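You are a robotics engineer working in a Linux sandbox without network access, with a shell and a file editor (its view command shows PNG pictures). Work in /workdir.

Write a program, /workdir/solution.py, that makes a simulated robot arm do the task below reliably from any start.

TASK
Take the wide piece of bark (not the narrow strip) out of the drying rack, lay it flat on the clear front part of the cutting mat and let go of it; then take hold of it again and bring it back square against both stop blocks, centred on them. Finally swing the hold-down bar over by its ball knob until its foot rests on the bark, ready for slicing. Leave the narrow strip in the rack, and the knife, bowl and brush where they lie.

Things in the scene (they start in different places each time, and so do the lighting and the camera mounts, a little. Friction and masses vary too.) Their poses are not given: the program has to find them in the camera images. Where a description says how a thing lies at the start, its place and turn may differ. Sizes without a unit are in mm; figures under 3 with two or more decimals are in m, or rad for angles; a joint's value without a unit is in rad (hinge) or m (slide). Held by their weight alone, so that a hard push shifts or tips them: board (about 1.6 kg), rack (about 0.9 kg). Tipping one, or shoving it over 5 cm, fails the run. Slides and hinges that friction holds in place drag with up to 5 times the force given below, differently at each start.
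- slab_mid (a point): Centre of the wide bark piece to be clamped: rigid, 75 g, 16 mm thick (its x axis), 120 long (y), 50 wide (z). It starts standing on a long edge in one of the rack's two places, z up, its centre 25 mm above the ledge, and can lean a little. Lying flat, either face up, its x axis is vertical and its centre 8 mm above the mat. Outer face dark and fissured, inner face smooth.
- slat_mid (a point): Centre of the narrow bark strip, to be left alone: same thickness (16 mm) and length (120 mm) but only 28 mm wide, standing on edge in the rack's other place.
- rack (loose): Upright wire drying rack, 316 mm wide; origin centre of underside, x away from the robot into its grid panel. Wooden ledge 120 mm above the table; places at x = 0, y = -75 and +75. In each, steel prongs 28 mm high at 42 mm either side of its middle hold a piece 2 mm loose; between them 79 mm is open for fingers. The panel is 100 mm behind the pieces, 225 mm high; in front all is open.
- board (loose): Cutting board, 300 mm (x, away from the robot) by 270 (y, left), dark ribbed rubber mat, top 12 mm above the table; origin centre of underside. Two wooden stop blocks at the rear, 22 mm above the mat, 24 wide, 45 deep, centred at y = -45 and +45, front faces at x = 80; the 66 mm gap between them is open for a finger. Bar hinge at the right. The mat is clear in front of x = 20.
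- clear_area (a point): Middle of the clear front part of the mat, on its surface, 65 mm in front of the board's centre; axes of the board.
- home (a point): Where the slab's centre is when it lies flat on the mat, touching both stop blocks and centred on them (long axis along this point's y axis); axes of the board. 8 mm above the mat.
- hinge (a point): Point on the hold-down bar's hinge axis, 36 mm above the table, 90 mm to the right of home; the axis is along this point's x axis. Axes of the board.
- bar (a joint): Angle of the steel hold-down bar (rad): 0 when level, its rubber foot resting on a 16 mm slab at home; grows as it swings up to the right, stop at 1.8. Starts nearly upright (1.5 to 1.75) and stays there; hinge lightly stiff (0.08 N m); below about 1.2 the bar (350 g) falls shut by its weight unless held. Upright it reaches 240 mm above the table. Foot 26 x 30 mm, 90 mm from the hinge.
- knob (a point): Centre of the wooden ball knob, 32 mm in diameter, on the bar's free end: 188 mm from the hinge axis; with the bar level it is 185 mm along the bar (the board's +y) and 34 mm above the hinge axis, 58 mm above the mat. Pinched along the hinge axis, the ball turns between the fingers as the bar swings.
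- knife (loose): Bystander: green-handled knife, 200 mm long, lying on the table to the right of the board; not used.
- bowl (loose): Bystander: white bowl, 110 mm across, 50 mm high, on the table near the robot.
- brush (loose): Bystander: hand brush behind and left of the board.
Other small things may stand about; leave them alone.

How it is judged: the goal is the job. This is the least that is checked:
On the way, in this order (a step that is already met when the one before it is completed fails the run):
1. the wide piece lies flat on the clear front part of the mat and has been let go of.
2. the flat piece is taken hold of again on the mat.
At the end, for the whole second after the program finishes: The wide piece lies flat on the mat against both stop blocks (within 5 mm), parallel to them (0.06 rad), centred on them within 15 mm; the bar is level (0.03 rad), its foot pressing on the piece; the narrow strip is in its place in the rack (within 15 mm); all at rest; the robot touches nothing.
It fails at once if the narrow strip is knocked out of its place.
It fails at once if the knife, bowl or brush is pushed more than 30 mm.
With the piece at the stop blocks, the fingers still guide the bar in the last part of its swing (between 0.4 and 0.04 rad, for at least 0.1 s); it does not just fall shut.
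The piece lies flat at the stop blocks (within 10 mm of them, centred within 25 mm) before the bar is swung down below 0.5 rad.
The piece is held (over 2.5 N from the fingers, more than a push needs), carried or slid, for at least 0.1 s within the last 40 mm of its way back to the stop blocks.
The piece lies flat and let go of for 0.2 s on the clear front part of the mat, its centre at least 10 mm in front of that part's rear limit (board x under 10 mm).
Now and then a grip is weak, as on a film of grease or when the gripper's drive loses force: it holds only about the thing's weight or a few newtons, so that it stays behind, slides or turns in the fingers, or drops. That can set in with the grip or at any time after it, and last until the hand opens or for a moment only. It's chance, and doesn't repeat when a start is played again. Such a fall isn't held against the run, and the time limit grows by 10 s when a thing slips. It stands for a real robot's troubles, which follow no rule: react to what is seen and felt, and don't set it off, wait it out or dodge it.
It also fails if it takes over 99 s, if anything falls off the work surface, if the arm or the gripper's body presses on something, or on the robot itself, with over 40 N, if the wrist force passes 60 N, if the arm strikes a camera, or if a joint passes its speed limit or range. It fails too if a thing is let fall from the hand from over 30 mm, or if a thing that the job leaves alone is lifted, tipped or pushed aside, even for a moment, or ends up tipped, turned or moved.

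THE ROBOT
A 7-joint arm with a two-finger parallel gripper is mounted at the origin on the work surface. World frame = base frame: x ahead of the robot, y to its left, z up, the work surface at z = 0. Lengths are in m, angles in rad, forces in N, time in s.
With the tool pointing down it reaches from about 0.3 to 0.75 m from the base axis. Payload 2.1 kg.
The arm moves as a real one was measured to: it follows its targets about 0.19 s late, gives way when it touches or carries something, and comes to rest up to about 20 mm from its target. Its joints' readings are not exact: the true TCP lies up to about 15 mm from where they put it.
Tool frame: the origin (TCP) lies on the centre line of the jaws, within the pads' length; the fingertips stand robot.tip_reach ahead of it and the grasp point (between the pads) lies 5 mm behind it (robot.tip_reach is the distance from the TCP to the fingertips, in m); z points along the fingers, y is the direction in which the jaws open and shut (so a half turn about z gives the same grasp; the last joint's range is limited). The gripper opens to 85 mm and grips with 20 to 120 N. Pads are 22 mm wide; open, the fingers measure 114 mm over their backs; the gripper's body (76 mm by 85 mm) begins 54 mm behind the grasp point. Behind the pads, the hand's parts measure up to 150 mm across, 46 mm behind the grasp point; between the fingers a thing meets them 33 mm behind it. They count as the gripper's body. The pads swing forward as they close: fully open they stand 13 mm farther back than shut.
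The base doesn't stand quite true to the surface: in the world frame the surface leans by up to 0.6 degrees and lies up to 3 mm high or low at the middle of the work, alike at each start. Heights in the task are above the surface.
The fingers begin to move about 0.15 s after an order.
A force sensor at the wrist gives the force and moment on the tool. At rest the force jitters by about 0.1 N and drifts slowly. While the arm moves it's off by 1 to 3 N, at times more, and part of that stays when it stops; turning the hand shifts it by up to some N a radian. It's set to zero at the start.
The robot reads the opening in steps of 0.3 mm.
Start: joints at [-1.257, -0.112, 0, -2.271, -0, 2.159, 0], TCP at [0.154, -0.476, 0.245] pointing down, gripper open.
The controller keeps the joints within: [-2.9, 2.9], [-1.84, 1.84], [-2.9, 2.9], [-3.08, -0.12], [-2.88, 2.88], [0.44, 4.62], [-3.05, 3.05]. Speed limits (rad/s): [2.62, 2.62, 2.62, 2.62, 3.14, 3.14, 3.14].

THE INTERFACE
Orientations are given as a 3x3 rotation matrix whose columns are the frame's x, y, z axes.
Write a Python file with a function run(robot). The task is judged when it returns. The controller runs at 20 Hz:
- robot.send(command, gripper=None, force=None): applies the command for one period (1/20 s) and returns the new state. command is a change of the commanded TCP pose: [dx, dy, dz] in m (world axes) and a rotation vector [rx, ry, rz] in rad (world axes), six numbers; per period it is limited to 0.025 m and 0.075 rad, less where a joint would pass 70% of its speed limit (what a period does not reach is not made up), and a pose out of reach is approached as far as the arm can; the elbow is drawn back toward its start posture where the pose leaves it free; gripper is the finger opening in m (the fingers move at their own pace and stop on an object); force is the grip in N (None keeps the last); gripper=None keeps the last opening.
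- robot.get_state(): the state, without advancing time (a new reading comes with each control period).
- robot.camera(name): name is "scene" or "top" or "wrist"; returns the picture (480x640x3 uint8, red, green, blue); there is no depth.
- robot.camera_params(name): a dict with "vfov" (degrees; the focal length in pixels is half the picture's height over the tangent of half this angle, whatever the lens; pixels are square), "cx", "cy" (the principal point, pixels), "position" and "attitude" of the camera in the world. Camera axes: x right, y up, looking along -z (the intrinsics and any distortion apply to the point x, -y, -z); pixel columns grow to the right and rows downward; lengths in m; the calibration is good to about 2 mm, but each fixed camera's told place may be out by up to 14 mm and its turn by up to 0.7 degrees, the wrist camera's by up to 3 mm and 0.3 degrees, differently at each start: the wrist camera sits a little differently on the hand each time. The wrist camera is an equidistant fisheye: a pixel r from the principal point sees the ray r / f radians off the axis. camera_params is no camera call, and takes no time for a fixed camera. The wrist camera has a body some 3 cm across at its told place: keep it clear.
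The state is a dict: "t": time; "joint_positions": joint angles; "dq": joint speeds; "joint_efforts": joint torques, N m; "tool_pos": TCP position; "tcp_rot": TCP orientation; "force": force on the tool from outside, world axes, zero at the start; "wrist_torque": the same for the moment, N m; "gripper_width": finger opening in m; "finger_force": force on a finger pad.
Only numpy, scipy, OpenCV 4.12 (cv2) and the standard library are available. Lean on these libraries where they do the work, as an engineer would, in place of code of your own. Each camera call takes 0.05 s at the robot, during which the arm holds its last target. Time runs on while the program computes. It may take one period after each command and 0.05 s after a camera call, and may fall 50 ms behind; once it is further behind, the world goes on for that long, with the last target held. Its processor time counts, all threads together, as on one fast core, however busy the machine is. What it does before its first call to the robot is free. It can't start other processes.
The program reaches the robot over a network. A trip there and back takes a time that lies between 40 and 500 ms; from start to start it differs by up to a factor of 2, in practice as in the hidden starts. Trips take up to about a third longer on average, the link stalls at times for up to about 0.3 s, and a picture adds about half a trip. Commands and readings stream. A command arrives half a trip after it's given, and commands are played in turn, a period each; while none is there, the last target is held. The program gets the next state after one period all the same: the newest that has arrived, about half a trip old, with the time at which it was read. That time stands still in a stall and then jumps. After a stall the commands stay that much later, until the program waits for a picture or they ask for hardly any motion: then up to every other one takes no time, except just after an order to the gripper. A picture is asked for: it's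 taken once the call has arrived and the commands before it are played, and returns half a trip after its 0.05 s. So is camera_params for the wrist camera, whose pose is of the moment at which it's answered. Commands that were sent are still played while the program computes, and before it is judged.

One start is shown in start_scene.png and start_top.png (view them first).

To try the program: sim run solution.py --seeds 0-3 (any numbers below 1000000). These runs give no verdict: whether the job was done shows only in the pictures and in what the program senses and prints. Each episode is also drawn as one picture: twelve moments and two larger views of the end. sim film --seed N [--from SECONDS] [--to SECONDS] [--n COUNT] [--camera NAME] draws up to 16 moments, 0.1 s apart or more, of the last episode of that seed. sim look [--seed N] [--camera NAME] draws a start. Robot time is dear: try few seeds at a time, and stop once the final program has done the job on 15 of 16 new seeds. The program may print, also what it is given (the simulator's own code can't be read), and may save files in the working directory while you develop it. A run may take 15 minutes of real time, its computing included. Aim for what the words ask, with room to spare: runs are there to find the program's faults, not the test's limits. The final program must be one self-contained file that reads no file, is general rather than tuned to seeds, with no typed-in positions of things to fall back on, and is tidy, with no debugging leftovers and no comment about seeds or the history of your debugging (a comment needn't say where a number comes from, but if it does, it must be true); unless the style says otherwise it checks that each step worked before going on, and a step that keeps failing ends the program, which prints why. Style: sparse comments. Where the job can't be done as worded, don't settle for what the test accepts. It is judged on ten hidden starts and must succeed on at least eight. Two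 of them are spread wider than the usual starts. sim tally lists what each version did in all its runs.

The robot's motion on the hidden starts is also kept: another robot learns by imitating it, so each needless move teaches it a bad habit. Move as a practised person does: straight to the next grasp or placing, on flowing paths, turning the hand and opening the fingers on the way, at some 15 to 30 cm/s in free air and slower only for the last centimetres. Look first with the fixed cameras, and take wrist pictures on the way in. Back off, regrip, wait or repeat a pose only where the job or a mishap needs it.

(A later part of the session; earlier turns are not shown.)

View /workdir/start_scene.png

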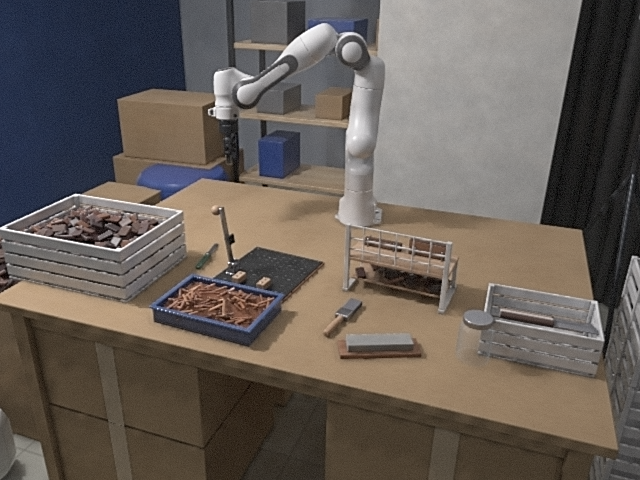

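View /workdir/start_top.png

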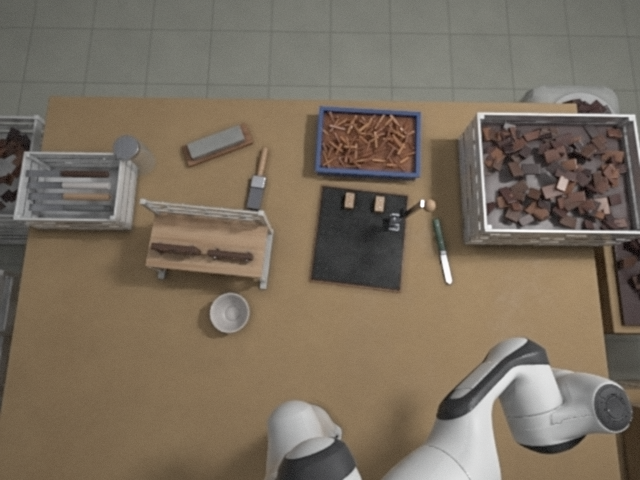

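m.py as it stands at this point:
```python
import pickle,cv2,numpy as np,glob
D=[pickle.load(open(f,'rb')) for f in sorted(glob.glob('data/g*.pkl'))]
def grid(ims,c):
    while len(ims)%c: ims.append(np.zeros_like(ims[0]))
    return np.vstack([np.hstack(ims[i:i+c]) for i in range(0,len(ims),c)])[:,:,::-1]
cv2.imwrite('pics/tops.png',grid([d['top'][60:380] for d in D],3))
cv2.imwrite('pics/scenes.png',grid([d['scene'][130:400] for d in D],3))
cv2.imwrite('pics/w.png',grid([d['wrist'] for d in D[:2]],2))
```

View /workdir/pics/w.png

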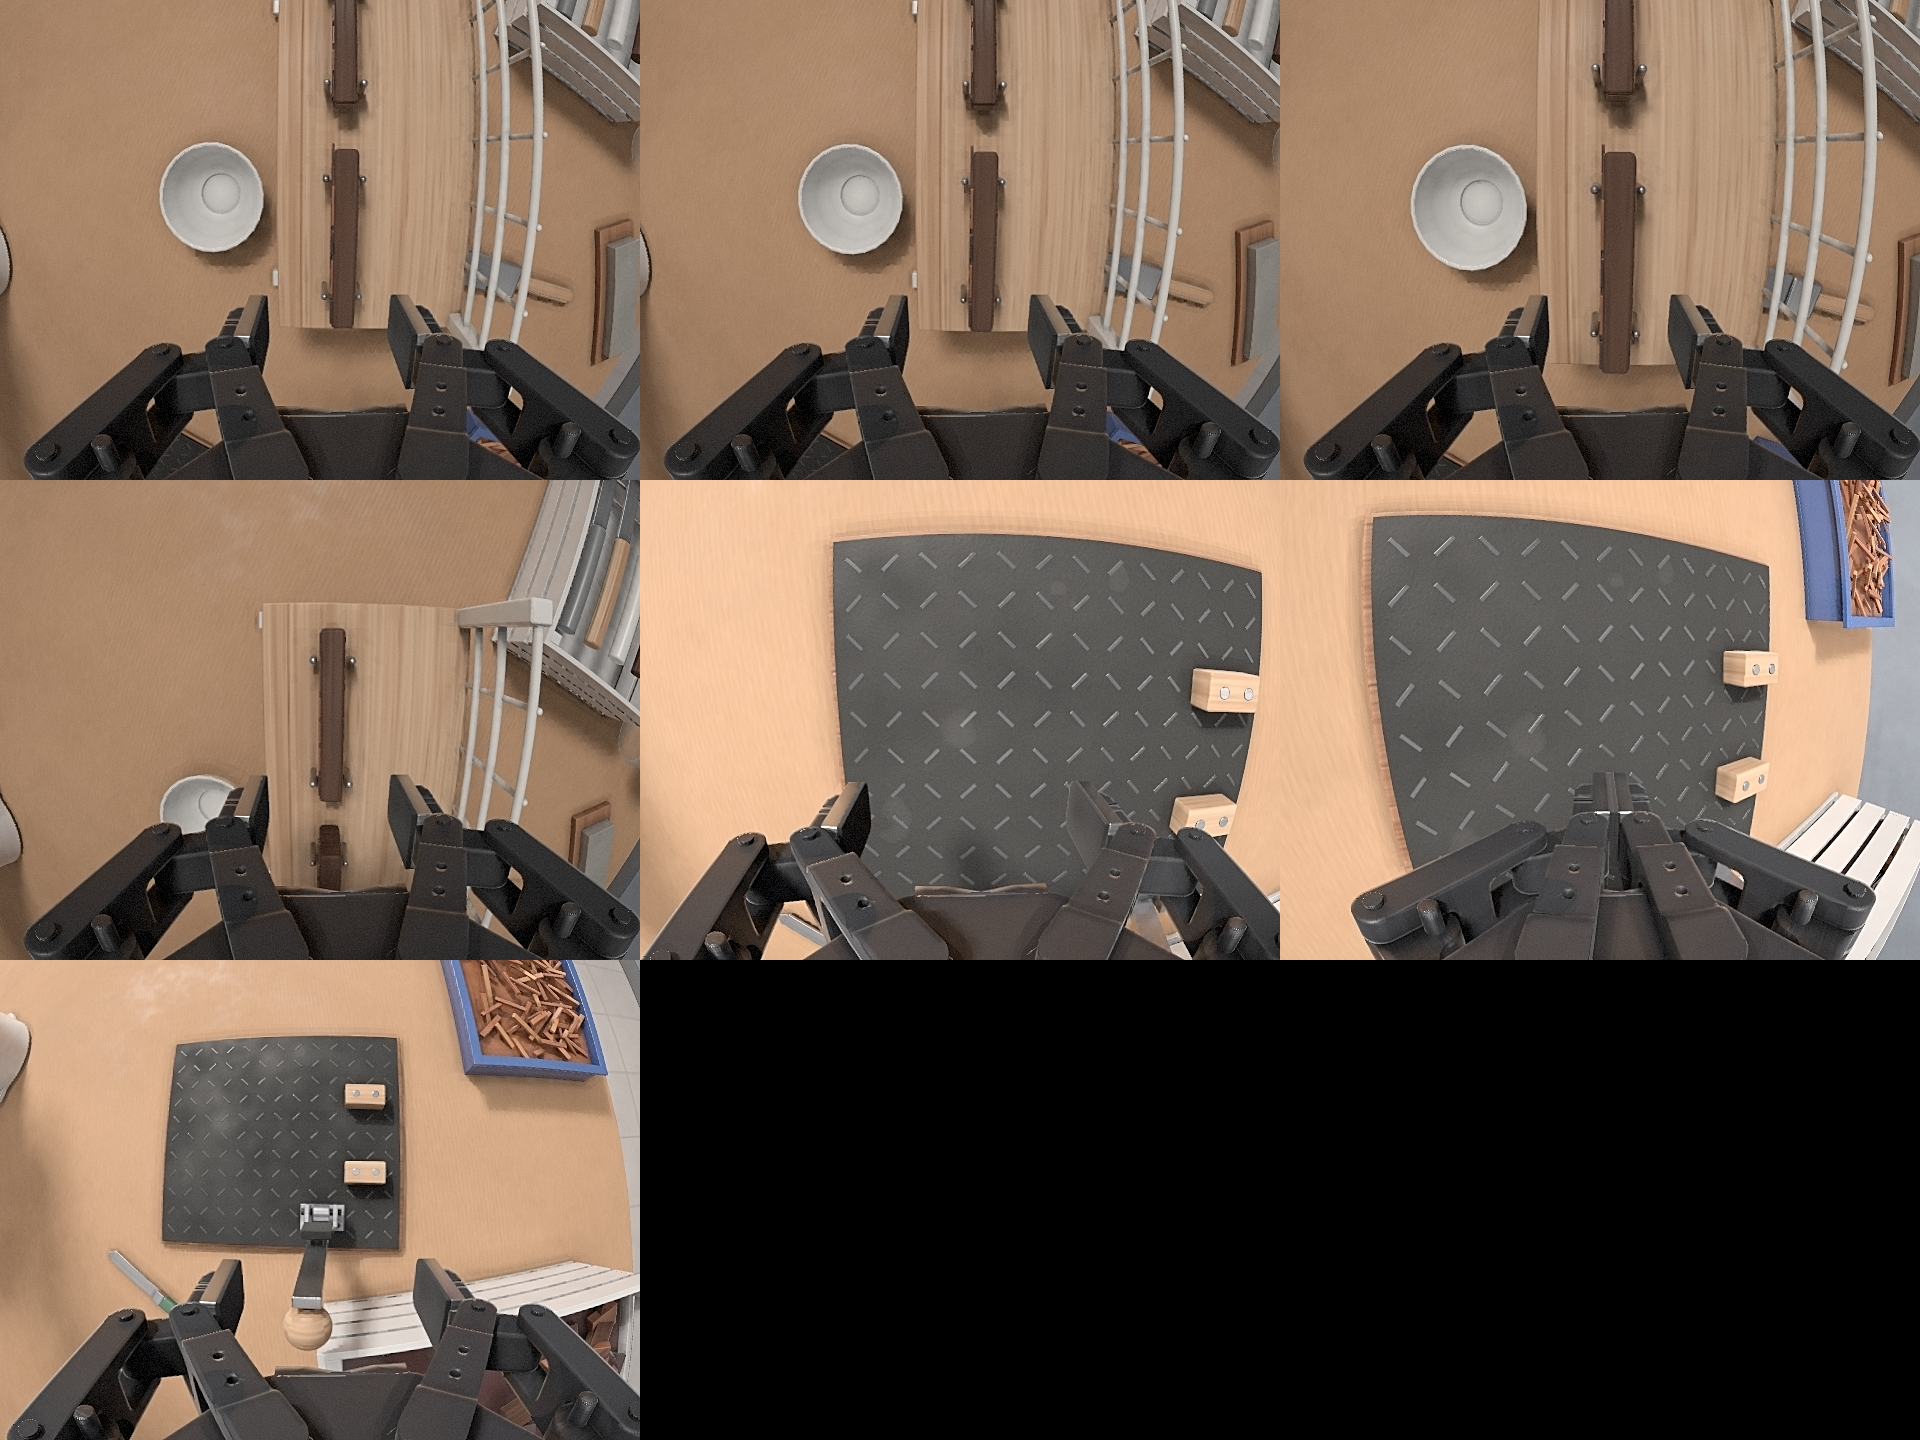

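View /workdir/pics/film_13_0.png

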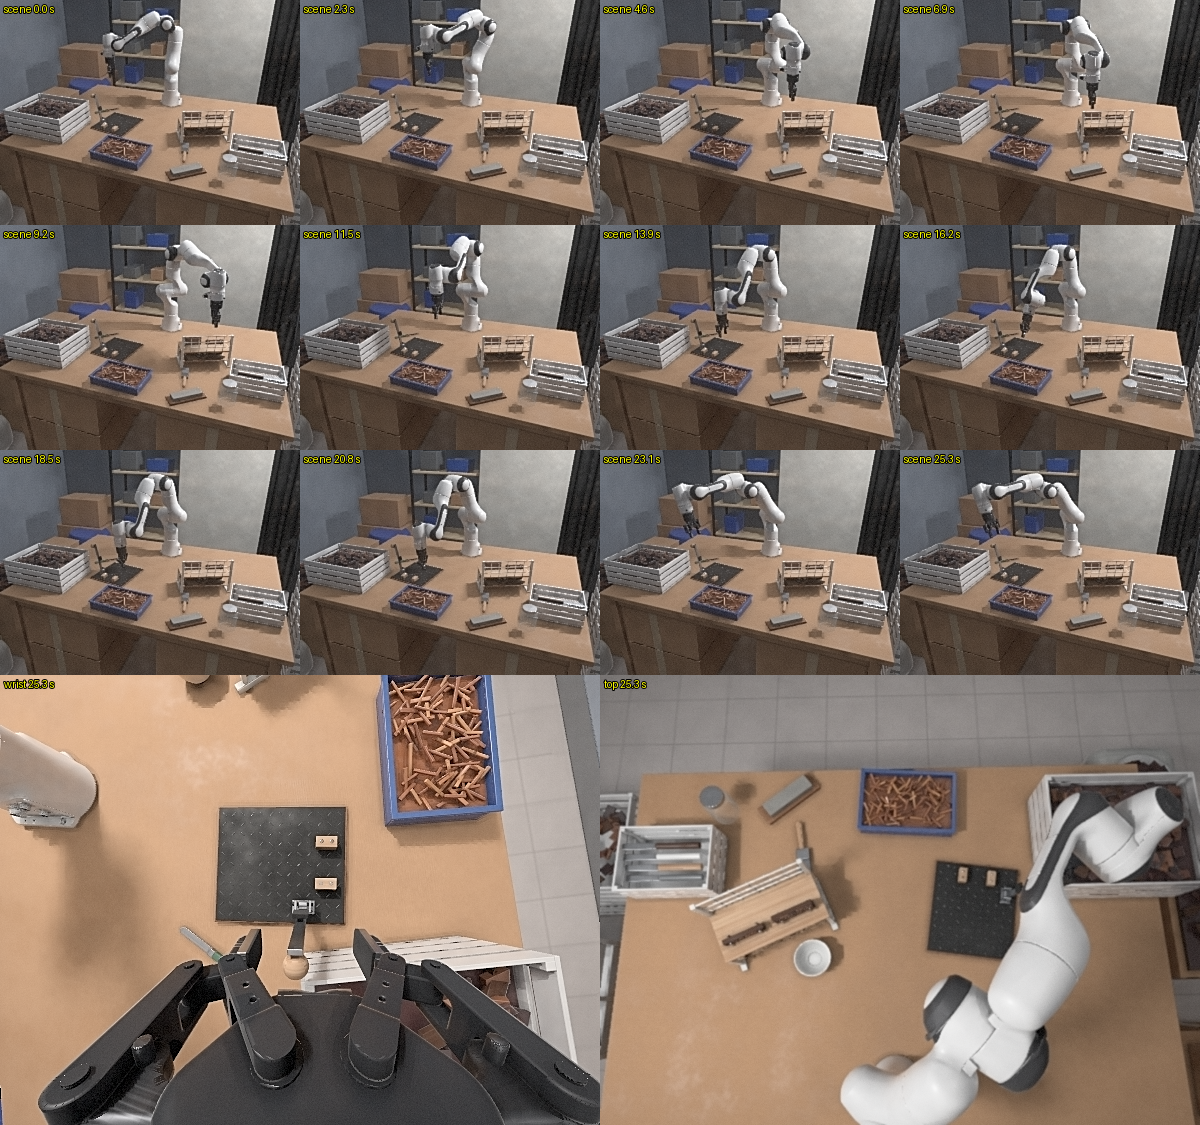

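```bash
cd /workdir; cat > a2.py <<'E'
import pickle,numpy as np,cv2
from m import grid as gg
np.set_printoptions(precision=2,suppress=True,linewidth=200)
d=pickle.load(open('data/r000.pkl','rb'))
for i in list(range(0,222,20))+list(range(222,300,5))+[411]: print(i,d['log'][i][2]['joint_positions'],d['log'][i][2]['dq'])
P=[p['im'] for p in d['pics'] if p['name']=='wrist']
cv2.imwrite('pics/z.png',gg([cv2.resize(x,None,fx=4,fy=4,interpolation=cv2.INTER_CUBIC) for x in (P[1][90:350,260:420],P[3][120:380,250:410],P[6][170:430,240:400])],3))
E
python3 a2.py; sim film --seed 0 --from 16 --to 19 --n 2 --camera scene
```

View /workdir/pics/z.png

```text
0 [-1.26 -0.11 -0.   -2.27  0.    2.16  0.  ] [-0.  0. -0. -0.  0.  0. -0.]
20 [-1.19 -0.23  0.06 -2.3   0.01  2.07  0.09] [ 0.2  -0.41  0.21 -0.14  0.09 -0.27  0.33]
40 [-0.79 -0.55  0.41 -2.39  0.22  1.88  0.69] [ 0.52 -0.    0.45  0.06  0.19  0.    0.83]
60 [-0.4  -0.17  0.73 -2.13  0.11  1.99  1.45] [ 0.39  0.5   0.03  0.24 -0.32  0.13  0.56]
80 [-0.09  0.01  0.59 -2.06 -0.    2.06  1.65] [ 0.18  0.   -0.18  0.   -0.    0.    0.  ]
100 [ 0.09  0.05  0.41 -2.08 -0.01  2.11  1.66] [ 0.15  0.17 -0.15 -0.14 -0.06  0.28  0.03]
120 [ 0.22  0.09  0.28 -2.11 -0.02  2.17  1.66] [ 0.02  0.   -0.02  0.    0.    0.   -0.  ]
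140 [ 0.47  0.11  0.29 -1.97 -0.03  2.09  1.93] [ 0.05  0.06 -0.04  0.06  0.   -0.02  0.02]
160 [ 0.54  0.12  0.19 -1.96 -0.03  2.08  1.93] [-0.   -0.04 -0.19 -0.   -0.   -0.07  0.  ]
180 [ 0.28 -0.17 -0.16 -2.2  -0.04  2.02  1.55] [-0.45 -0.23 -0.44 -0.3  -0.1  -0.   -0.54]
200 [-0.09 -0.   -0.39 -2.37 -0.02  2.36  1.2 ] [-0.17  0.43 -0.   -0.05  0.21  0.44 -0.13]
220 [-0.21  0.16 -0.29 -2.38  0.05  2.52  1.18] [-0.1  0.   0.1  0.  -0.   0.  -0. ]
222 [-0.25  0.16 -0.26 -2.38  0.05  2.52  1.18] [-0.02 -0.    0.01 -0.   -0.    0.    0.  ]
227 [-0.25  0.16 -0.25 -2.38  0.05  2.52  1.18] [-0.05  0.    0.05 -0.    0.    0.07  0.  ]
232 [-0.28  0.15 -0.22 -2.43  0.11  2.65  1.13] [-0.19 -0.03  0.2  -0.4   0.7   0.92 -0.6 ]
237 [-0.35  0.14 -0.13 -2.54  0.46  2.89  0.82] [-0.35 -0.04  0.59 -0.36  2.12  0.82 -1.86]
242 [-0.44  0.14  0.02 -2.57  1.01  3.01  0.33] [-0.36 -0.01  0.54  0.02  2.18  0.24 -2.03]
247 [-0.51  0.14  0.11 -2.54  1.53  3.02 -0.18] [-0.19 -0.    0.14  0.16  2.08  0.   -2.12]
252 [-0.53  0.14  0.12 -2.52  1.81  3.01 -0.48] [ 0.    0.   -0.01  0.03  0.11 -0.03 -0.15]
257 [-0.53  0.14  0.11 -2.51  1.81  3.01 -0.49] [ 0.01  0.   -0.03  0.   -0.   -0.02 -0.01]
262 [-0.5   0.14  0.08 -2.51  1.81  3.   -0.49] [ 0.01 -0.   -0.01 -0.    0.   -0.    0.  ]
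267 [-0.5   0.14  0.08 -2.51  1.81  3.   -0.49] [ 0.03  0.   -0.02 -0.   -0.03  0.   -0.  ]
272 [-0.49  0.14  0.07 -2.52  1.58  3.   -0.29] [ 0.07  0.04 -0.07 -0.07 -1.87  0.    1.79]
277 [-0.42  0.16 -0.01 -2.55  0.99  3.    0.28] [ 0.42  0.05 -0.55 -0.07 -2.13 -0.11  1.98]
282 [-0.29  0.17 -0.19 -2.53  0.46  2.87  0.77] [ 0.47  0.1  -0.63  0.29 -1.75 -0.88  1.65]
287 [-0.23  0.22 -0.27 -2.42  0.21  2.65  1.01] [ 0.09  0.27 -0.09  0.48 -0.47 -0.7   0.49]
292 [-0.22  0.27 -0.28 -2.34  0.16  2.56  1.07] [-0.    0.15 -0.    0.15 -0.08 -0.1   0.09]
297 [-0.22  0.29 -0.28 -2.33  0.14  2.56  1.09] [-0.01 -0.    0.01  0.   -0.05 -0.    0.04]
411 [-0.67  0.57 -0.04 -1.16  0.19  1.54  1.  ] [-0.03  0.    0.05  0.03 -0.   -0.02  0.  ]
picture: /workdir/pics/part_0_0.png
```

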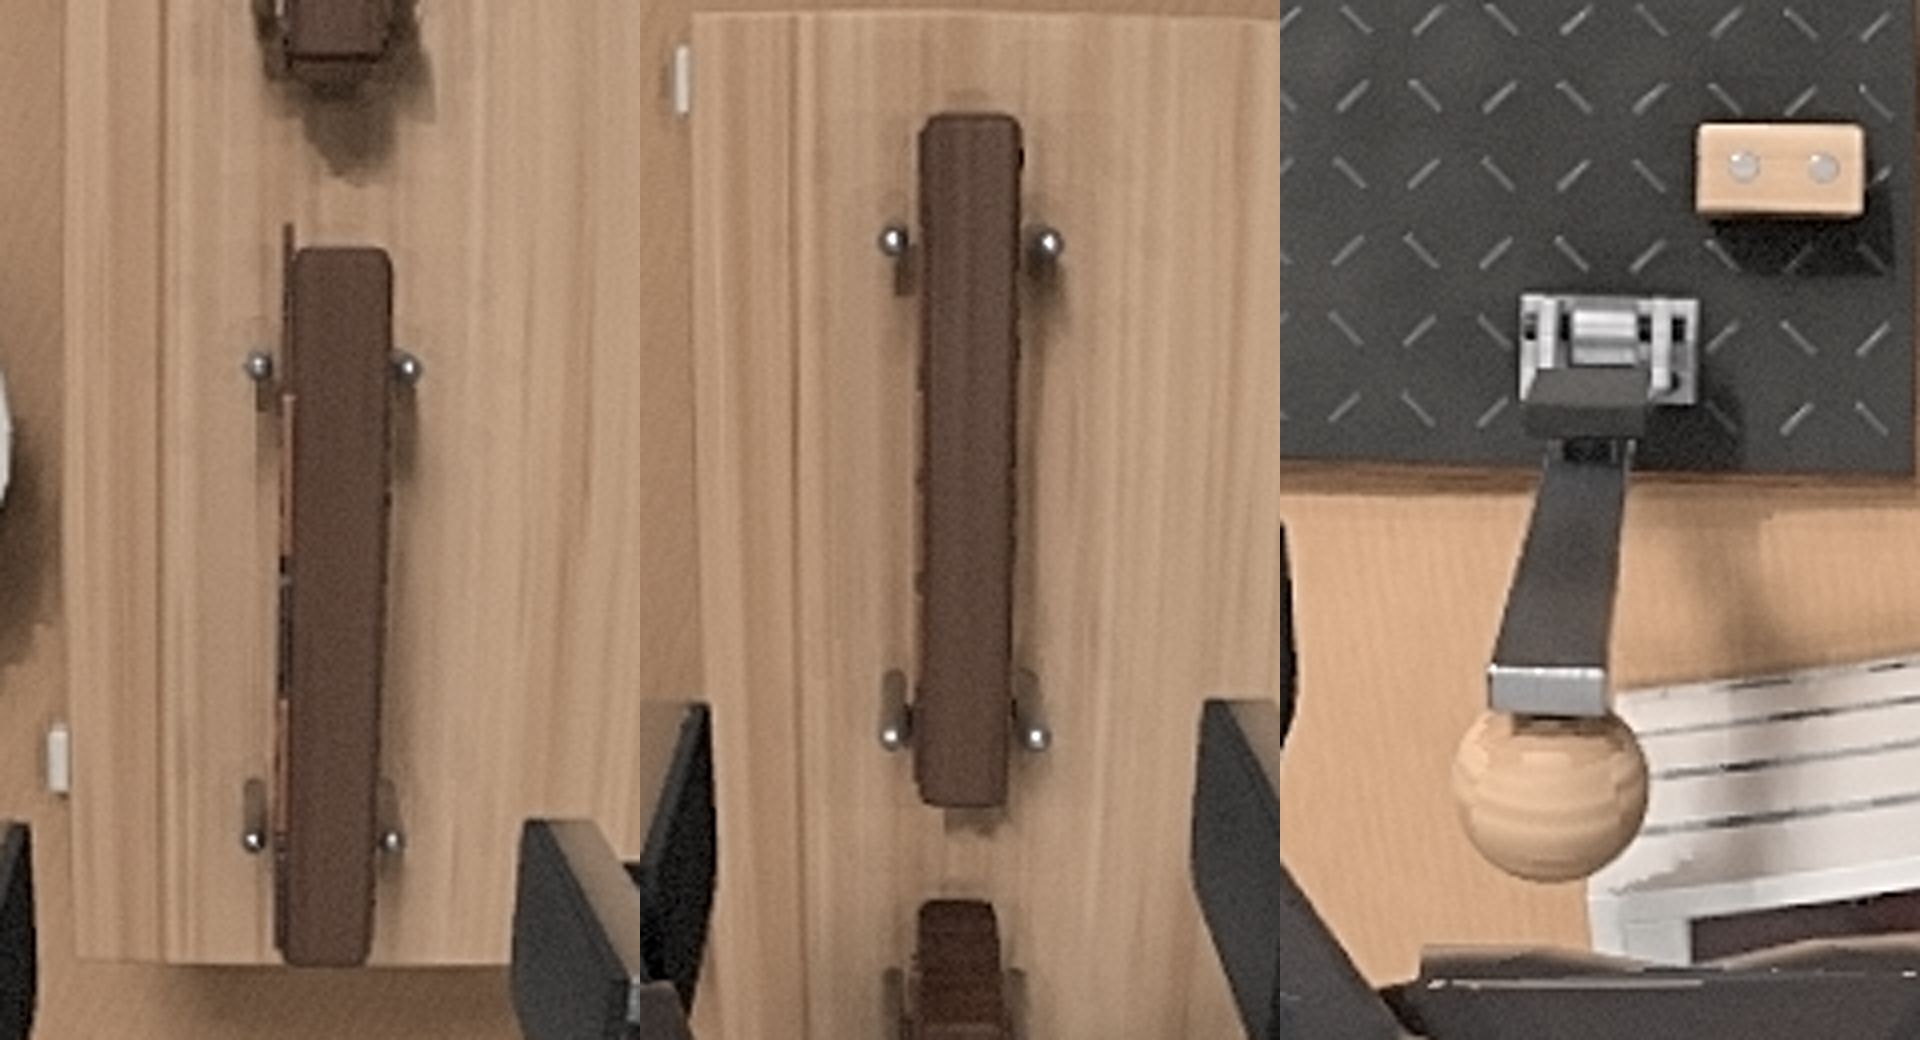

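```bash
cd /workdir; cat > p_vis.py <<'E'
"""Lay the wide bark piece on the cutting mat, seat it at the stops and clamp it."""
from collections import deque
from itertools import product

import cv2
import numpy as np
from scipy.ndimage import gaussian_filter1d
from scipy.optimize import least_squares
from scipy.spatial.transform import Rotation

cv2.setNumThreads(1)

DT = 0.05
UP = np.array([0.0, 0.0, 1.0])

# Half sizes of the wide piece in a frame with z up and y along it.
STANDING = np.array([0.008, 0.060, 0.025])
FLAT = np.array([0.025, 0.060, 0.008])

# Rack frame.
LEDGE_Z = 0.120
PLACE_Y = 0.075
PANEL_END = np.array([0.100, 0.158, 0.225])

# Board frame.
MAT_Z = 0.012
MAT_HALF = np.array([0.147, 0.132, 0.0])
BLOCK_HALF = np.array([0.0225, 0.012, 0.011])
BLOCKS = np.array([[0.1025, 0.045, 0.023], [0.1025, -0.045, 0.023]])
CLEAR = np.array([-0.065, 0.0, 0.020])
HOME = np.array([0.055, 0.0, 0.020])
HINGE = np.array([0.055, -0.090, 0.036])
KNOB_ARM = np.array([0.0, 0.185, 0.034])
KNOB_RADIUS = 0.016


class Failure(Exception):
    pass


def turn(x=0.0, y=0.0, z=0.0):
    return Rotation.from_rotvec([x, y, z]).as_matrix()


def rotvec(new, old):
    return Rotation.from_matrix(new @ old.T).as_rotvec()


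def norm(v):
    return np.linalg.norm(v, axis=-1)


class Frame:
    def __init__(self, pos, rot):
        self.pos, self.rot = np.array(pos, float), rot
        self.yaw = np.arctan2(rot[1, 0], rot[0, 0])

    def __call__(self, points):
        return self.pos + np.asarray(points) @ self.rot.T

    def local(self, points):
        return (points - self.pos) @ self.rot

    def shifted(self, offset):
        return Frame(self(offset), self.rot)


def knob_at(angle):
    return HINGE + turn(x=angle) @ KNOB_ARM


# ---------------------------------------------------------------- vision

class View:
    """A picture and its camera. `fingers` is the pixel window between the wrist camera's fingers."""

    def __init__(self, image, params, frame=None):
        self.image = image.astype(np.float32)
        self.fisheye = frame is not None
        self.frame = frame or Frame(params["position"], np.array(params["attitude"]))
        self.focal = image.shape[0] / 2 / np.tan(np.radians(params["vfov"]) / 2)
        self.centre = np.array([params["cx"], params["cy"]])
        self.fingers = (0, 0, np.inf, np.inf)

    def project(self, points):
        c = self.frame.local(points) * [1, -1, -1]
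        r = norm(c[..., :2]) + 1e-9
        scale = np.arctan2(r, c[..., 2]) / r if self.fisheye else 1 / c[..., 2]
        return self.centre + self.focal * c[..., :2] * scale[..., None]

    def sample(self, uv):
        return cv2.remap(self.image, uv.astype(np.float32), None, cv2.INTER_LINEAR,
                         borderMode=cv2.BORDER_REPLICATE)

    def sees(self, uv):
        u, v = uv[..., 0], uv[..., 1]
        left, right, tips, palm = self.fingers
        height, width = self.image.shape[:2]
        free = (v < tips) | ((u > left) & (u < right) & (v < palm))
        return free & (u > 2) & (u < width - 3) & (v > 2) & (v < height - 3)


def brownness(rgb):
    return (rgb[..., 0] - rgb[..., 2]) / (rgb[..., 0] + rgb[..., 2] + 20)


def darkness(rgb):
    return -0.4 * np.log(rgb[..., 0] + rgb[..., 1] + 20)


def grid(half_a, half_b, cell):
    axes = [np.arange(-round(h / cell), round(h / cell) + 1) * cell for h in (half_a, half_b)]
    return np.stack(np.meshgrid(*axes, [0.0], indexing="ij"), -1)[:, :, 0]


def box(points, centre, half, cell):
    """Share of each grid cell that a rectangle covers."""
    inside = np.asarray(half)[:2] - np.abs(points - centre)[..., :2]
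    return np.clip(inside / cell + 0.5, 0, 1).prod(-1)


def contrast(inner, outer):
    return inner / inner.sum() - outer / outer.sum()


def match(view, plane, reach, size, cell, yaws, feature, pattern):
    """Slide and turn a pattern over the picture mapped onto a plane; return the best score and frame."""
    points = grid(*np.add(reach, size), cell)
    uv = view.project(plane(points))
    image = np.float32(feature(view.sample(uv)) * view.sees(uv))
    patch = grid(*size, cell)
    found = []
    for yaw in yaws:
        template = np.float32(pattern(patch @ turn(z=yaw), cell))
        _, score, _, (col, row) = cv2.minMaxLoc(cv2.matchTemplate(image, template, cv2.TM_CCORR))
        found.append((score, Frame(plane(points[row, col] - patch[0, 0]), plane.rot @ turn(z=yaw))))
    return max(found, key=lambda f: f[0])


def outline(view, frame, centre, half):
    """Points on a box's silhouette, and the directions of their edges, in the box's frame."""
    corners = np.unique(centre + half * np.array(list(product((-1, 1), repeat=3))), axis=0)
    rays = corners - frame.local(view.frame.pos)
    hull = cv2.convexHull(np.float32(rays[:, :2] / -rays[:, 2:]), returnPoints=False).ravel()
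    points, along = [], []
    for a, b in zip(corners[hull], corners[np.roll(hull, -1)]):
        count = int(np.clip(norm(b - a) / 0.003, 4, 20))
        points += list(np.linspace(a, b, count + 2)[1:-1])
        along += [(b - a) / norm(b - a)] * count
    return np.array(points), np.array(along)


def fit_boxes(view, frame, boxes, feature, spans, tilt=1e-4, height=0.02):
    """Fit boxes (centre, half size, sign of the feature inside) to the picture's edges.

    Returns the frame and the share of the visible outline that an edge supports.
    """
    def moved(x):
        return Frame(frame.pos + x[:3], frame.rot @ turn(*x[3:]))

    def residual(x):
        off = ((view.project(moved(x)(points)) - edge) * normal).sum(1)
        return np.r_[off, x / [0.05, 0.05, height, tilt, tilt, 0.3]]

    x = np.zeros(6)
    for span in spans:
        now = moved(x)
        parts = [outline(view, now, centre, half) for centre, half, _ in boxes]
        points = np.vstack([p for p, _ in parts])
        along = np.vstack([t * b[2] for (_, t), b in zip(parts, boxes)])
        uv = view.project(now(points))
        tangent = view.project(now(points + 0.001 * along)) - uv
        tangent /= norm(tangent)[:, None]
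        normal = tangent[:, ::-1] * [-1, 1]
        steps = np.arange(-span - 3, span + 3.1, 0.5)
        lines = uv[:, None] + steps[:, None] * normal[:, None]
        profile = sum(feature(view.sample(lines + k * tangent[:, None])) for k in (-2, 0, 2)) / 3
        drop = -gaussian_filter1d(profile, 2.5, order=1) * view.sees(lines)
        best = np.argmax(drop * np.exp(-0.5 * (steps / span) ** 2), axis=1)
        visible = view.sees(lines[:, len(steps) // 2 + np.array([-6, 6])]).all(1)
        good = visible & (drop.max(1) > 0.006)
        if good.sum() < 15:
            return now, 0.0
        points, normal, edge = points[good], normal[good], lines[np.arange(len(uv)), best][good]
        x = least_squares(residual, x, loss="cauchy", f_scale=span / 4, x_scale=0.01, max_nfev=6).x
    return moved(x), np.sum(np.abs(residual(x)[:-6]) < 2) / visible.sum()


def board_pattern(p, cell):
    mat = box(p, 0, MAT_HALF, cell)
    blocks = sum(box(p, centre, BLOCK_HALF, cell) for centre in BLOCKS)
    return contrast(box(p, 0, MAT_HALF + 0.02, cell) - mat + 4 * blocks, mat - blocks)


def fit_board(view, guess, spans=(10, 5, 3)):
    boxes = [(MAT_Z * UP, MAT_HALF, -1)] + [(centre, BLOCK_HALF, 1) for centre in BLOCKS]
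    return fit_boxes(view, guess, boxes, brownness, spans, tilt=0.005)
E
cat > t2.py <<'E'
import pickle,time,p_vis
from p_vis import *
np.set_printoptions(precision=4,suppress=True,linewidth=200)
d=pickle.load(open('data/r000.pkl','rb'))
P=[p for p in d['pics'] if p['name']=='wrist']
n,wp,s=d['notes'][2]; T=Frame(s['tool_pos'],s['tcp_rot']); cp=T.local(wp['position']); cr=T.rot.T@wp['attitude']
def V(p):
    s=p['after'];T=Frame(s['tool_pos'],s['tcp_rot']); v=View(p['im'],wp,Frame(T(cp),T.rot@cr))
    w=s['gripper_width']; a=v.project(T(np.array([[-.012,w/2,.014],[-.012,-w/2,.014],[-.015,0,-.038]])))
    v.fingers=(a[:2,0].min()+8,a[:2,0].max()-8,a[0,1]-5,a[2,1]-10); return v
for i in (4,5,6):
  v=V(P[i]); print(v.fingers)
  for h in (.149,.148,.147,.146,.145):
    p_vis.MAT_HALF[:2]=h,h-.015; t=time.time()
    b,q=fit_board(v,Frame([.504,-.254,0],turn(z=-.14)),(25,10,5,3)); t=time.time()-t
    b2,q2=fit_boxes(v,b,[(c,BLOCK_HALF,1) for c in BLOCKS],brownness,(4,3))
    print(i,h,b.pos,Rotation.from_matrix(b.rot).as_rotvec(),round(q,2),round(t,3),b2(BLOCKS[0])-b(BLOCKS[0]),round(q2,2))
for i in (0,1,2,3):
    v=V(P[i]); g=Frame([.46,.335,.145],turn(z=.4)).shifted([0,.075 if i==3 else -.075,0])
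    f,q=fit_boxes(v,g,[(0,STANDING,1)],darkness,(20,10,5,3)); print(i,f.pos,f.yaw,q)
v=View(d['pics'][0]['im'],d['notes'][0][1]); b,q=fit_board(v,Frame([.504,-.254,0],turn(z=-.14)),(4,2));print(b.pos,b.yaw,q)
def fk(q):
    T=np.eye(4)
    for (a,dd,al),t in zip([(0,.333,0),(0,0,-90),(0,.316,90),(.0825,0,90),(-.0825,.384,-90),(0,0,90),(.088,0,90)],q):
        A=np.eye(4);A[:3,:3]=turn(x=np.radians(al));A[0,3]=a;B=np.eye(4);B[:3,:3]=turn(z=t);B[2,3]=dd;T=T@A@B
    return T
T=fk(s['joint_positions']);print(T[:3,:3].T@(s['tool_pos']-T[:3,3]))
E
python3 t2.py
```

```text
(np.float64(239.4675191343607), np.float64(413.82698755962565), np.float64(275.6202780021157), np.float64(327.2974500135015))
4 0.149 [ 0.5061 -0.2676 -0.0018] [-0.0009  0.0218 -0.1331] 0.92 0.044 [-0.0026  0.001   0.0041] 0.86
4 0.148 [ 0.5048 -0.2666 -0.001 ] [-0.0004  0.0076 -0.1362] 0.91 0.041 [-0.0005  0.0002  0.0011] 0.86
4 0.147 [ 0.5038 -0.2658 -0.0001] [-0.0003  0.0004 -0.1392] 0.89 0.042 [ 0.0005 -0.0003 -0.0004] 0.86
4 0.146 [ 0.503  -0.2651  0.001 ] [ 0.0002 -0.0009 -0.1414] 0.89 0.041 [ 0.0012 -0.0007 -0.0016] 0.86
4 0.145 [ 0.5031 -0.2635  0.0026] [-0.0191  0.0011 -0.1331] 0.71 0.039 [-0.0161  0.0049  0.0233] 0.83
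(np.float64(335.5018122157946), np.float64(319.5018122157946), np.float64(276.14045595150213), np.float64(327.2974500135016))
5 0.149 [ 0.504  -0.2669  0.0019] [-0.0122  0.0361 -0.1273] 0.86 0.04 [-0.0037  0.0011  0.0034] 0.78
5 0.148 [ 0.5029 -0.2662  0.0024] [-0.0078  0.0327 -0.13  ] 0.85 0.04 [-0.0017  0.0005  0.0015] 0.78
5 0.147 [ 0.5018 -0.2654  0.0029] [-0.0074  0.0265 -0.1337] 0.84 0.041 [-0.0009  0.0002  0.0009] 0.78
5 0.146 [ 0.5006 -0.264   0.0016] [ 0.0008  0.0029 -0.1403] 0.82 0.041 [ 0.0015 -0.0005 -0.0011] 0.78
5 0.145 [ 0.4995 -0.2633  0.0026] [ 0.0008  0.0012 -0.1429] 0.82 0.04 [ 0.003  -0.0011 -0.0027] 0.78
(np.float64(251.1734768121925), np.float64(402.502962423517), np.float64(275.77160310902724), np.float64(327.2974500135016))
6 0.149 [ 0.4919 -0.2722 -0.0181] [-0.0376  0.001  -0.1544] 0.7 0.045 [-0.0014 -0.0053  0.0331] 0.6
6 0.148 [ 0.492  -0.2729 -0.015 ] [-0.0337 -0.0033 -0.1562] 0.71 0.044 [-0.0011 -0.0046  0.0323] 0.59
6 0.147 [ 0.4922 -0.2739 -0.0119] [-0.0264 -0.0096 -0.1573] 0.73 0.045 [-0.0012 -0.0035  0.0277] 0.58
6 0.146 [ 0.4926 -0.2748 -0.008 ] [-0.0225 -0.0155 -0.1616] 0.78 0.043 [ 0.0019 -0.0022  0.0222] 0.62
6 0.145 [ 0.4933 -0.2756 -0.0045] [-0.0206 -0.0166 -0.1644] 0.75 0.043 [ 0.0011 -0.0011  0.0188] 0.63
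0 [0.4897 0.2693 0.1417] 0.4088885104004084 0.9090909090909091
1 [0.4907 0.2669 0.1426] 0.40628497643995554 0.8947368421052632
2 [0.489  0.2686 0.1479] 0.41591717076922413 0.9552238805970149
3 [0.4324 0.4085 0.1216] 0.40589024049081085 0.9024390243902439
[ 0.5112 -0.2608 -0.0404] -0.14968513384040164 0.75
[-0.     -0.      0.2664]
```

```bash
cd /workdir; python3 - <<'E'
s=open('p_vis.py').read()
s=s.replace('''    """A picture and its camera. `fingers` is the pixel window between the wrist camera's fingers."""''','''    """A picture and its camera; the wrist camera, a fisheye, comes with its own frame."""''')
s=s.replace("        self.fingers = (0, 0, np.inf, np.inf)\n","        self.free = np.ones(image.shape[:2], np.uint8)\n")
a=s.index("    def sees("); b=s.index("def brownness")
s=s[:a]+'''    def sees(self, uv):
        return cv2.remap(self.free, uv.astype(np.float32), None, cv2.INTER_NEAREST) > 0

    def mask_hand(self, tool, width):
        side = np.array([[-0.011, 0.2, 0.09], [-0.011, 0.05, 0.014], [-0.011, width / 2 - 0.002, 0.014],
                         [0.0, min(width / 2 - 0.002, 0.017), -0.036]])
        edge = self.project(tool(np.vstack([side, side[::-1] * [1, -1, 1]])))
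        below = edge[[-1, 0]] + [0, self.free.shape[0]]
        cv2.fillPoly(self.free, [np.int32(np.vstack([edge, below]))], 0)


'''+s[b:]
s=s.replace("[-0.011, 0.2, 0.09]","[0.02, 0.2, 0.014]")
open('p_vis.py','w').write(s)
E
cat > dv.py <<'E'
from p_vis import *
def draw(v,items):
    im=v.image.copy(); im[v.free==0]*=[1,.6,1]; im=cv2.resize(im.astype('u1'),None,fx=1.5,fy=1.5,interpolation=cv2.INTER_CUBIC)
    for f,boxes in items:
        for c,h in boxes:
            for u in v.project(f(outline(v,f,c,h)[0])): cv2.circle(im,tuple(np.int32(((u+.5)*1.5-.5)*4)),4,(0,255,0),-1,shift=2)
    return im
BB=[(MAT_Z*UP,MAT_HALF)]+[(c,BLOCK_HALF) for c in BLOCKS]
E
python3 - <<'E'
s=open('t2.py').read()
s=s[:s.index("    w=s['gr")]+'''    v.mask_hand(T,s['gripper_width']); return v
from dv import *
from m import grid as gg
ims=[]
for i in (4,6):
    v=V(P[i]);b,q=fit_board(v,Frame([.504,-.254,0],turn(z=-.14)),(25,10,5,3));print(b.pos,Rotation.from_matrix(b.rot).as_rotvec(),q); ims.append(draw(v,[(b,BB)]))
ims.append(cv2.cvtColor(cv2.resize(np.clip(brownness(v.image)*600+60,0,255).astype('u1'),None,fx=1.5,fy=1.5),8))
for i in (0,1,2,3):
    v=V(P[i]); g=Frame([.46,.335,.145],turn(z=.4)).shifted([0,.075 if i==3 else -.075,0])
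    f,q=fit_boxes(v,g,[(0,STANDING,1)],darkness,(20,10,5,3)); print(i,f.pos,f.yaw,q)
    if i==2: ims.append(draw(v,[(f,[(0,STANDING)])]))
cv2.imwrite('pics/z.png',gg(ims,2))
'''
open('t2.py','w').write(s)
E
python3 t2.py
```

View /workdir/pics/z.png

```text
[ 0.5038 -0.2658 -0.    ] [-0.001   0.0001 -0.1392] 0.8910891089108911
[ 0.4922 -0.274  -0.0118] [-0.0248 -0.0117 -0.1572] 0.7539267015706806
0 [0.4896 0.2692 0.1425] 0.4090667995792709 0.9024390243902439
1 [0.4906 0.2669 0.1439] 0.4077832969021935 0.9024390243902439
2 [0.4887 0.2684 0.1502] 0.4125415355543753 0.922077922077922
3 [0.4326 0.4082 0.1212] 0.40695355996884863 0.8780487804878049
```

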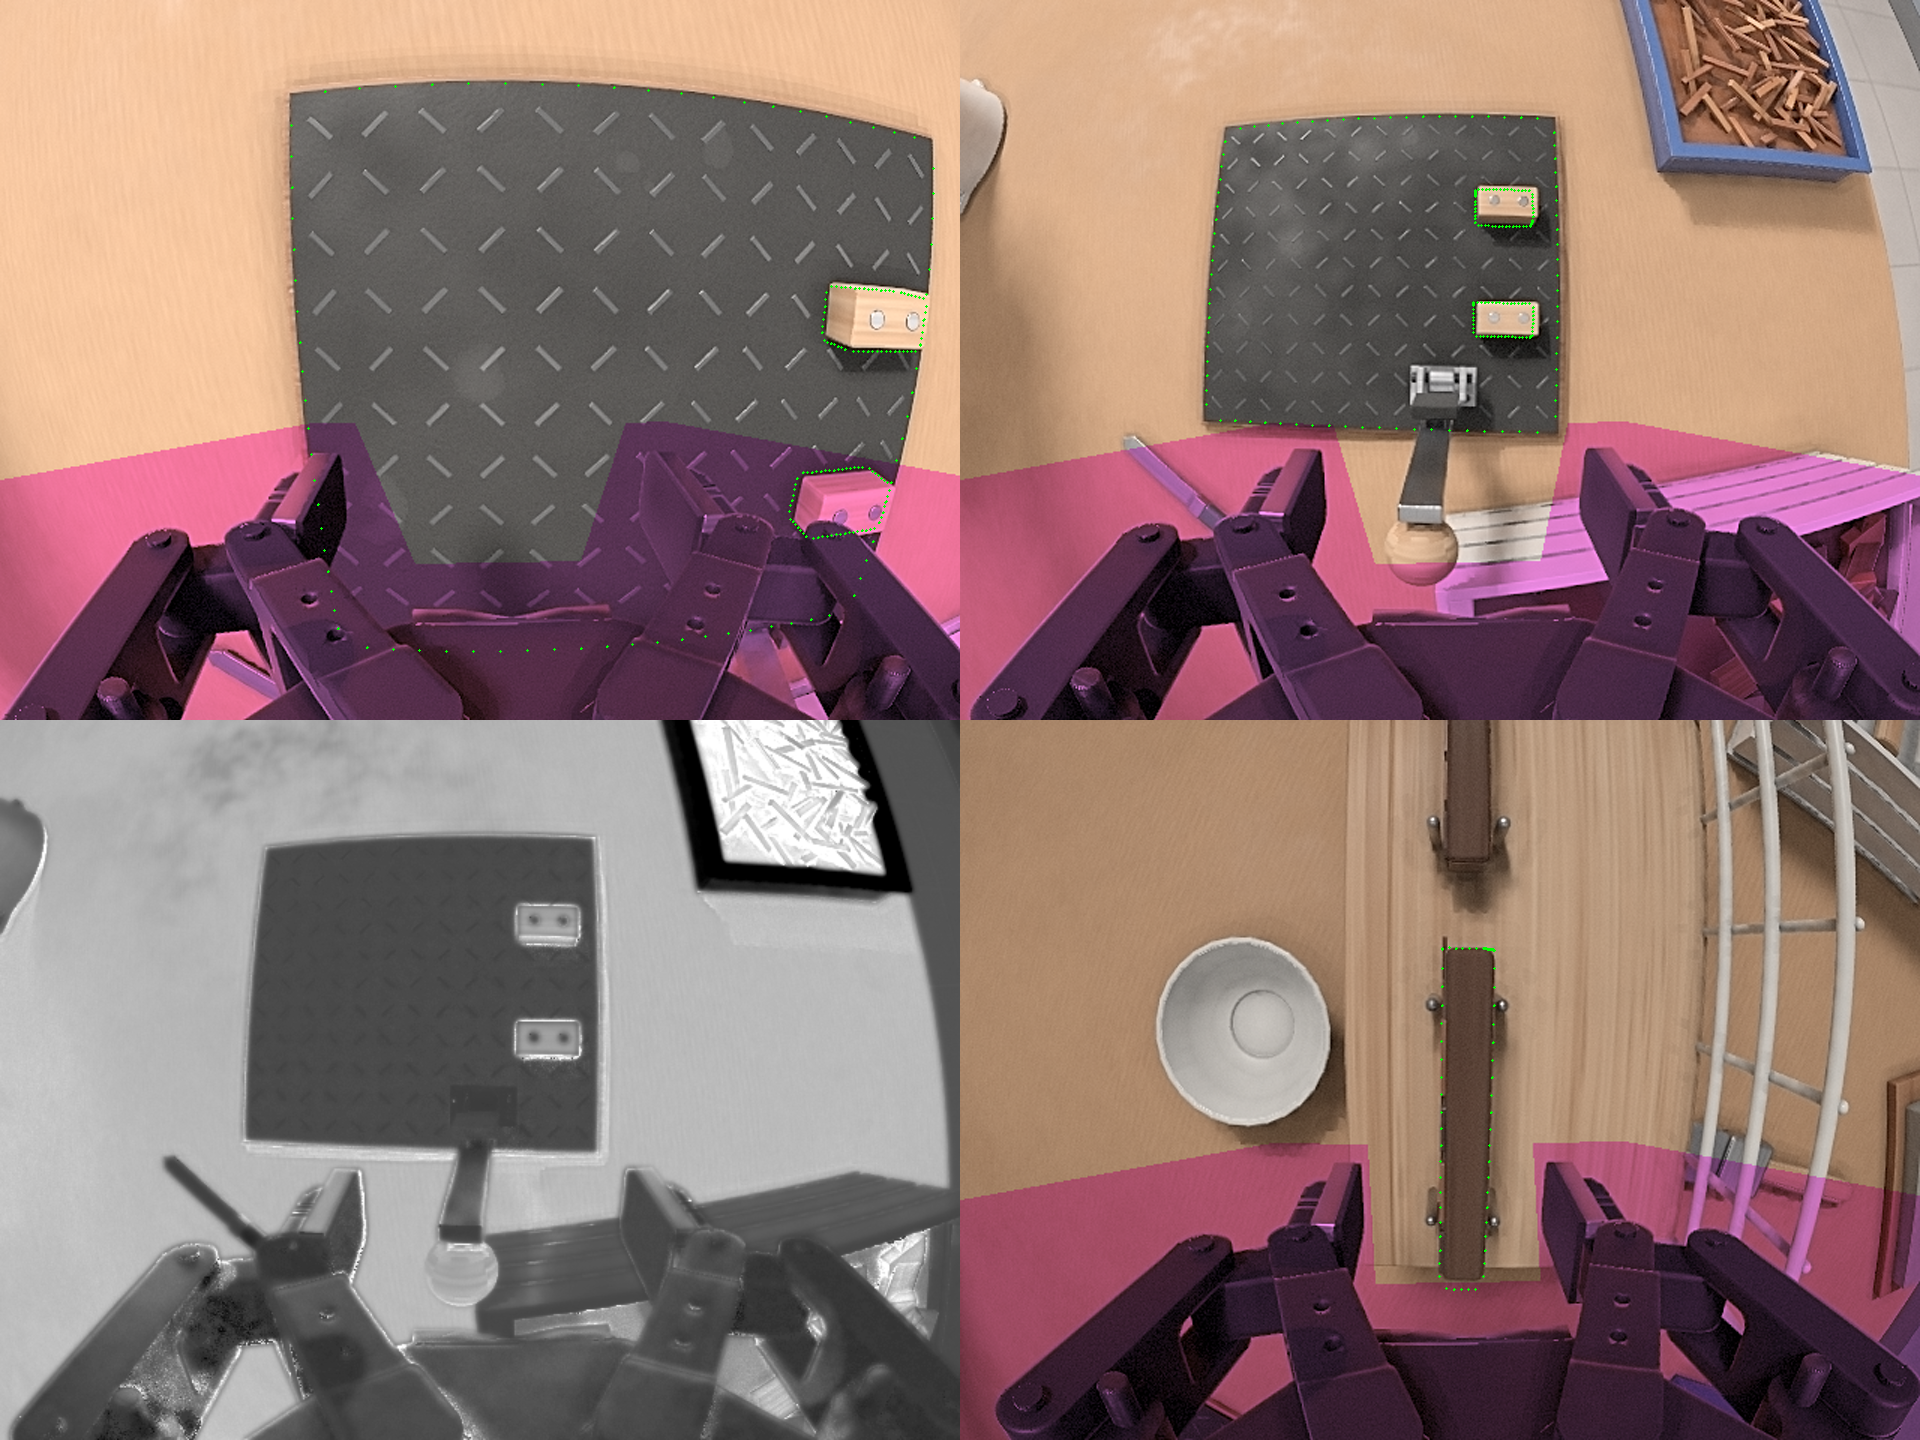

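```bash
cd /workdir; python3 - <<'E'
s=open('t2.py').read()
s=s[:s.index("ims=[]")]+'''
def pts(v,b,boxes,feat):
    out=[]
    for k,(c,h,sg) in enumerate(boxes):
        p,t=outline(v,b,c,h); uv=v.project(b(p)); tg=v.project(b(p+.001*t*sg))-uv; tg/=norm(tg)[:,None]; n=tg[:,::-1]*[-1,1]
        st=np.arange(-7,7.1,.25); L=uv[:,None]+st[:,None]*n[:,None]; dr=-gaussian_filter1d(feat(v.sample(L)),4,order=1); j=dr.argmax(1); ok=v.sees(L).all(1)
        out.append((p[ok],n[ok],L[np.arange(len(j)),j][ok]))
    return out
for feat in (brownness,lambda c:c[...,0]/200):
 for i in (4,5,6):
    v=V(P[i]);b,q=fit_board(v,Frame([.504,-.254,0],turn(z=-.14)),(25,10,5,3))
    o=pts(v,b,[(MAT_Z*UP,MAT_HALF,-1)]+[(c,BLOCK_HALF,1) for c in BLOCKS],feat)
    def res(x):
        f=Frame(b.pos+x[:3],b.rot@turn(*x[3:6])); r=[]
        for k,(p,n,e) in enumerate(o):
            if k==0: p=p*[1+x[6],1+x[7],1]
            r.append(((v.project(f(p))-e)*n).sum(1)+x[8])
        return np.concatenate(r)
    r=least_squares(res,np.zeros(9),loss='cauchy',f_scale=.7,x_scale=.01);x=r.x
    print(i,b.pos+x[:3],Rotation.from_matrix(b.rot@turn(*x[3:6])).as_rotvec(),MAT_HALF[:2]*(1+x[6:8]),x[8],np.median(abs(r.fun)))
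'''
open('t3.py','w').write(s)
E
python3 t3.py
```

```text
4 [ 0.5008 -0.2631  0.0073] [-0.0245 -0.0116 -0.1386] [0.1433 0.1299] 1.8777553752879008 0.15436982695821655
5 [ 0.5029 -0.2661  0.003 ] [-0.0145  0.0327 -0.1296] [0.148  0.1331] 0.1498615712182778 0.31319323235846
6 [ 0.4939 -0.2752 -0.0003] [-0.0392  0.0006 -0.1532] [0.1456 0.1319] 2.1015964183217757 0.1969602817852114
4 [ 0.5036 -0.2646  0.0044] [-0.0194  0.0073 -0.1338] [0.1461 0.1316] -0.05786734474393212 0.14110411228295033
5 [ 0.4977 -0.2619  0.0068] [-0.0182  0.0044 -0.1357] [0.1429 0.1293] -0.4806763550227461 0.15093502778378967
6 [ 0.4939 -0.2747 -0.0015] [-0.0428  0.0056 -0.1519] [0.1453 0.1314] -0.20342006738416135 0.19132911965769425
```

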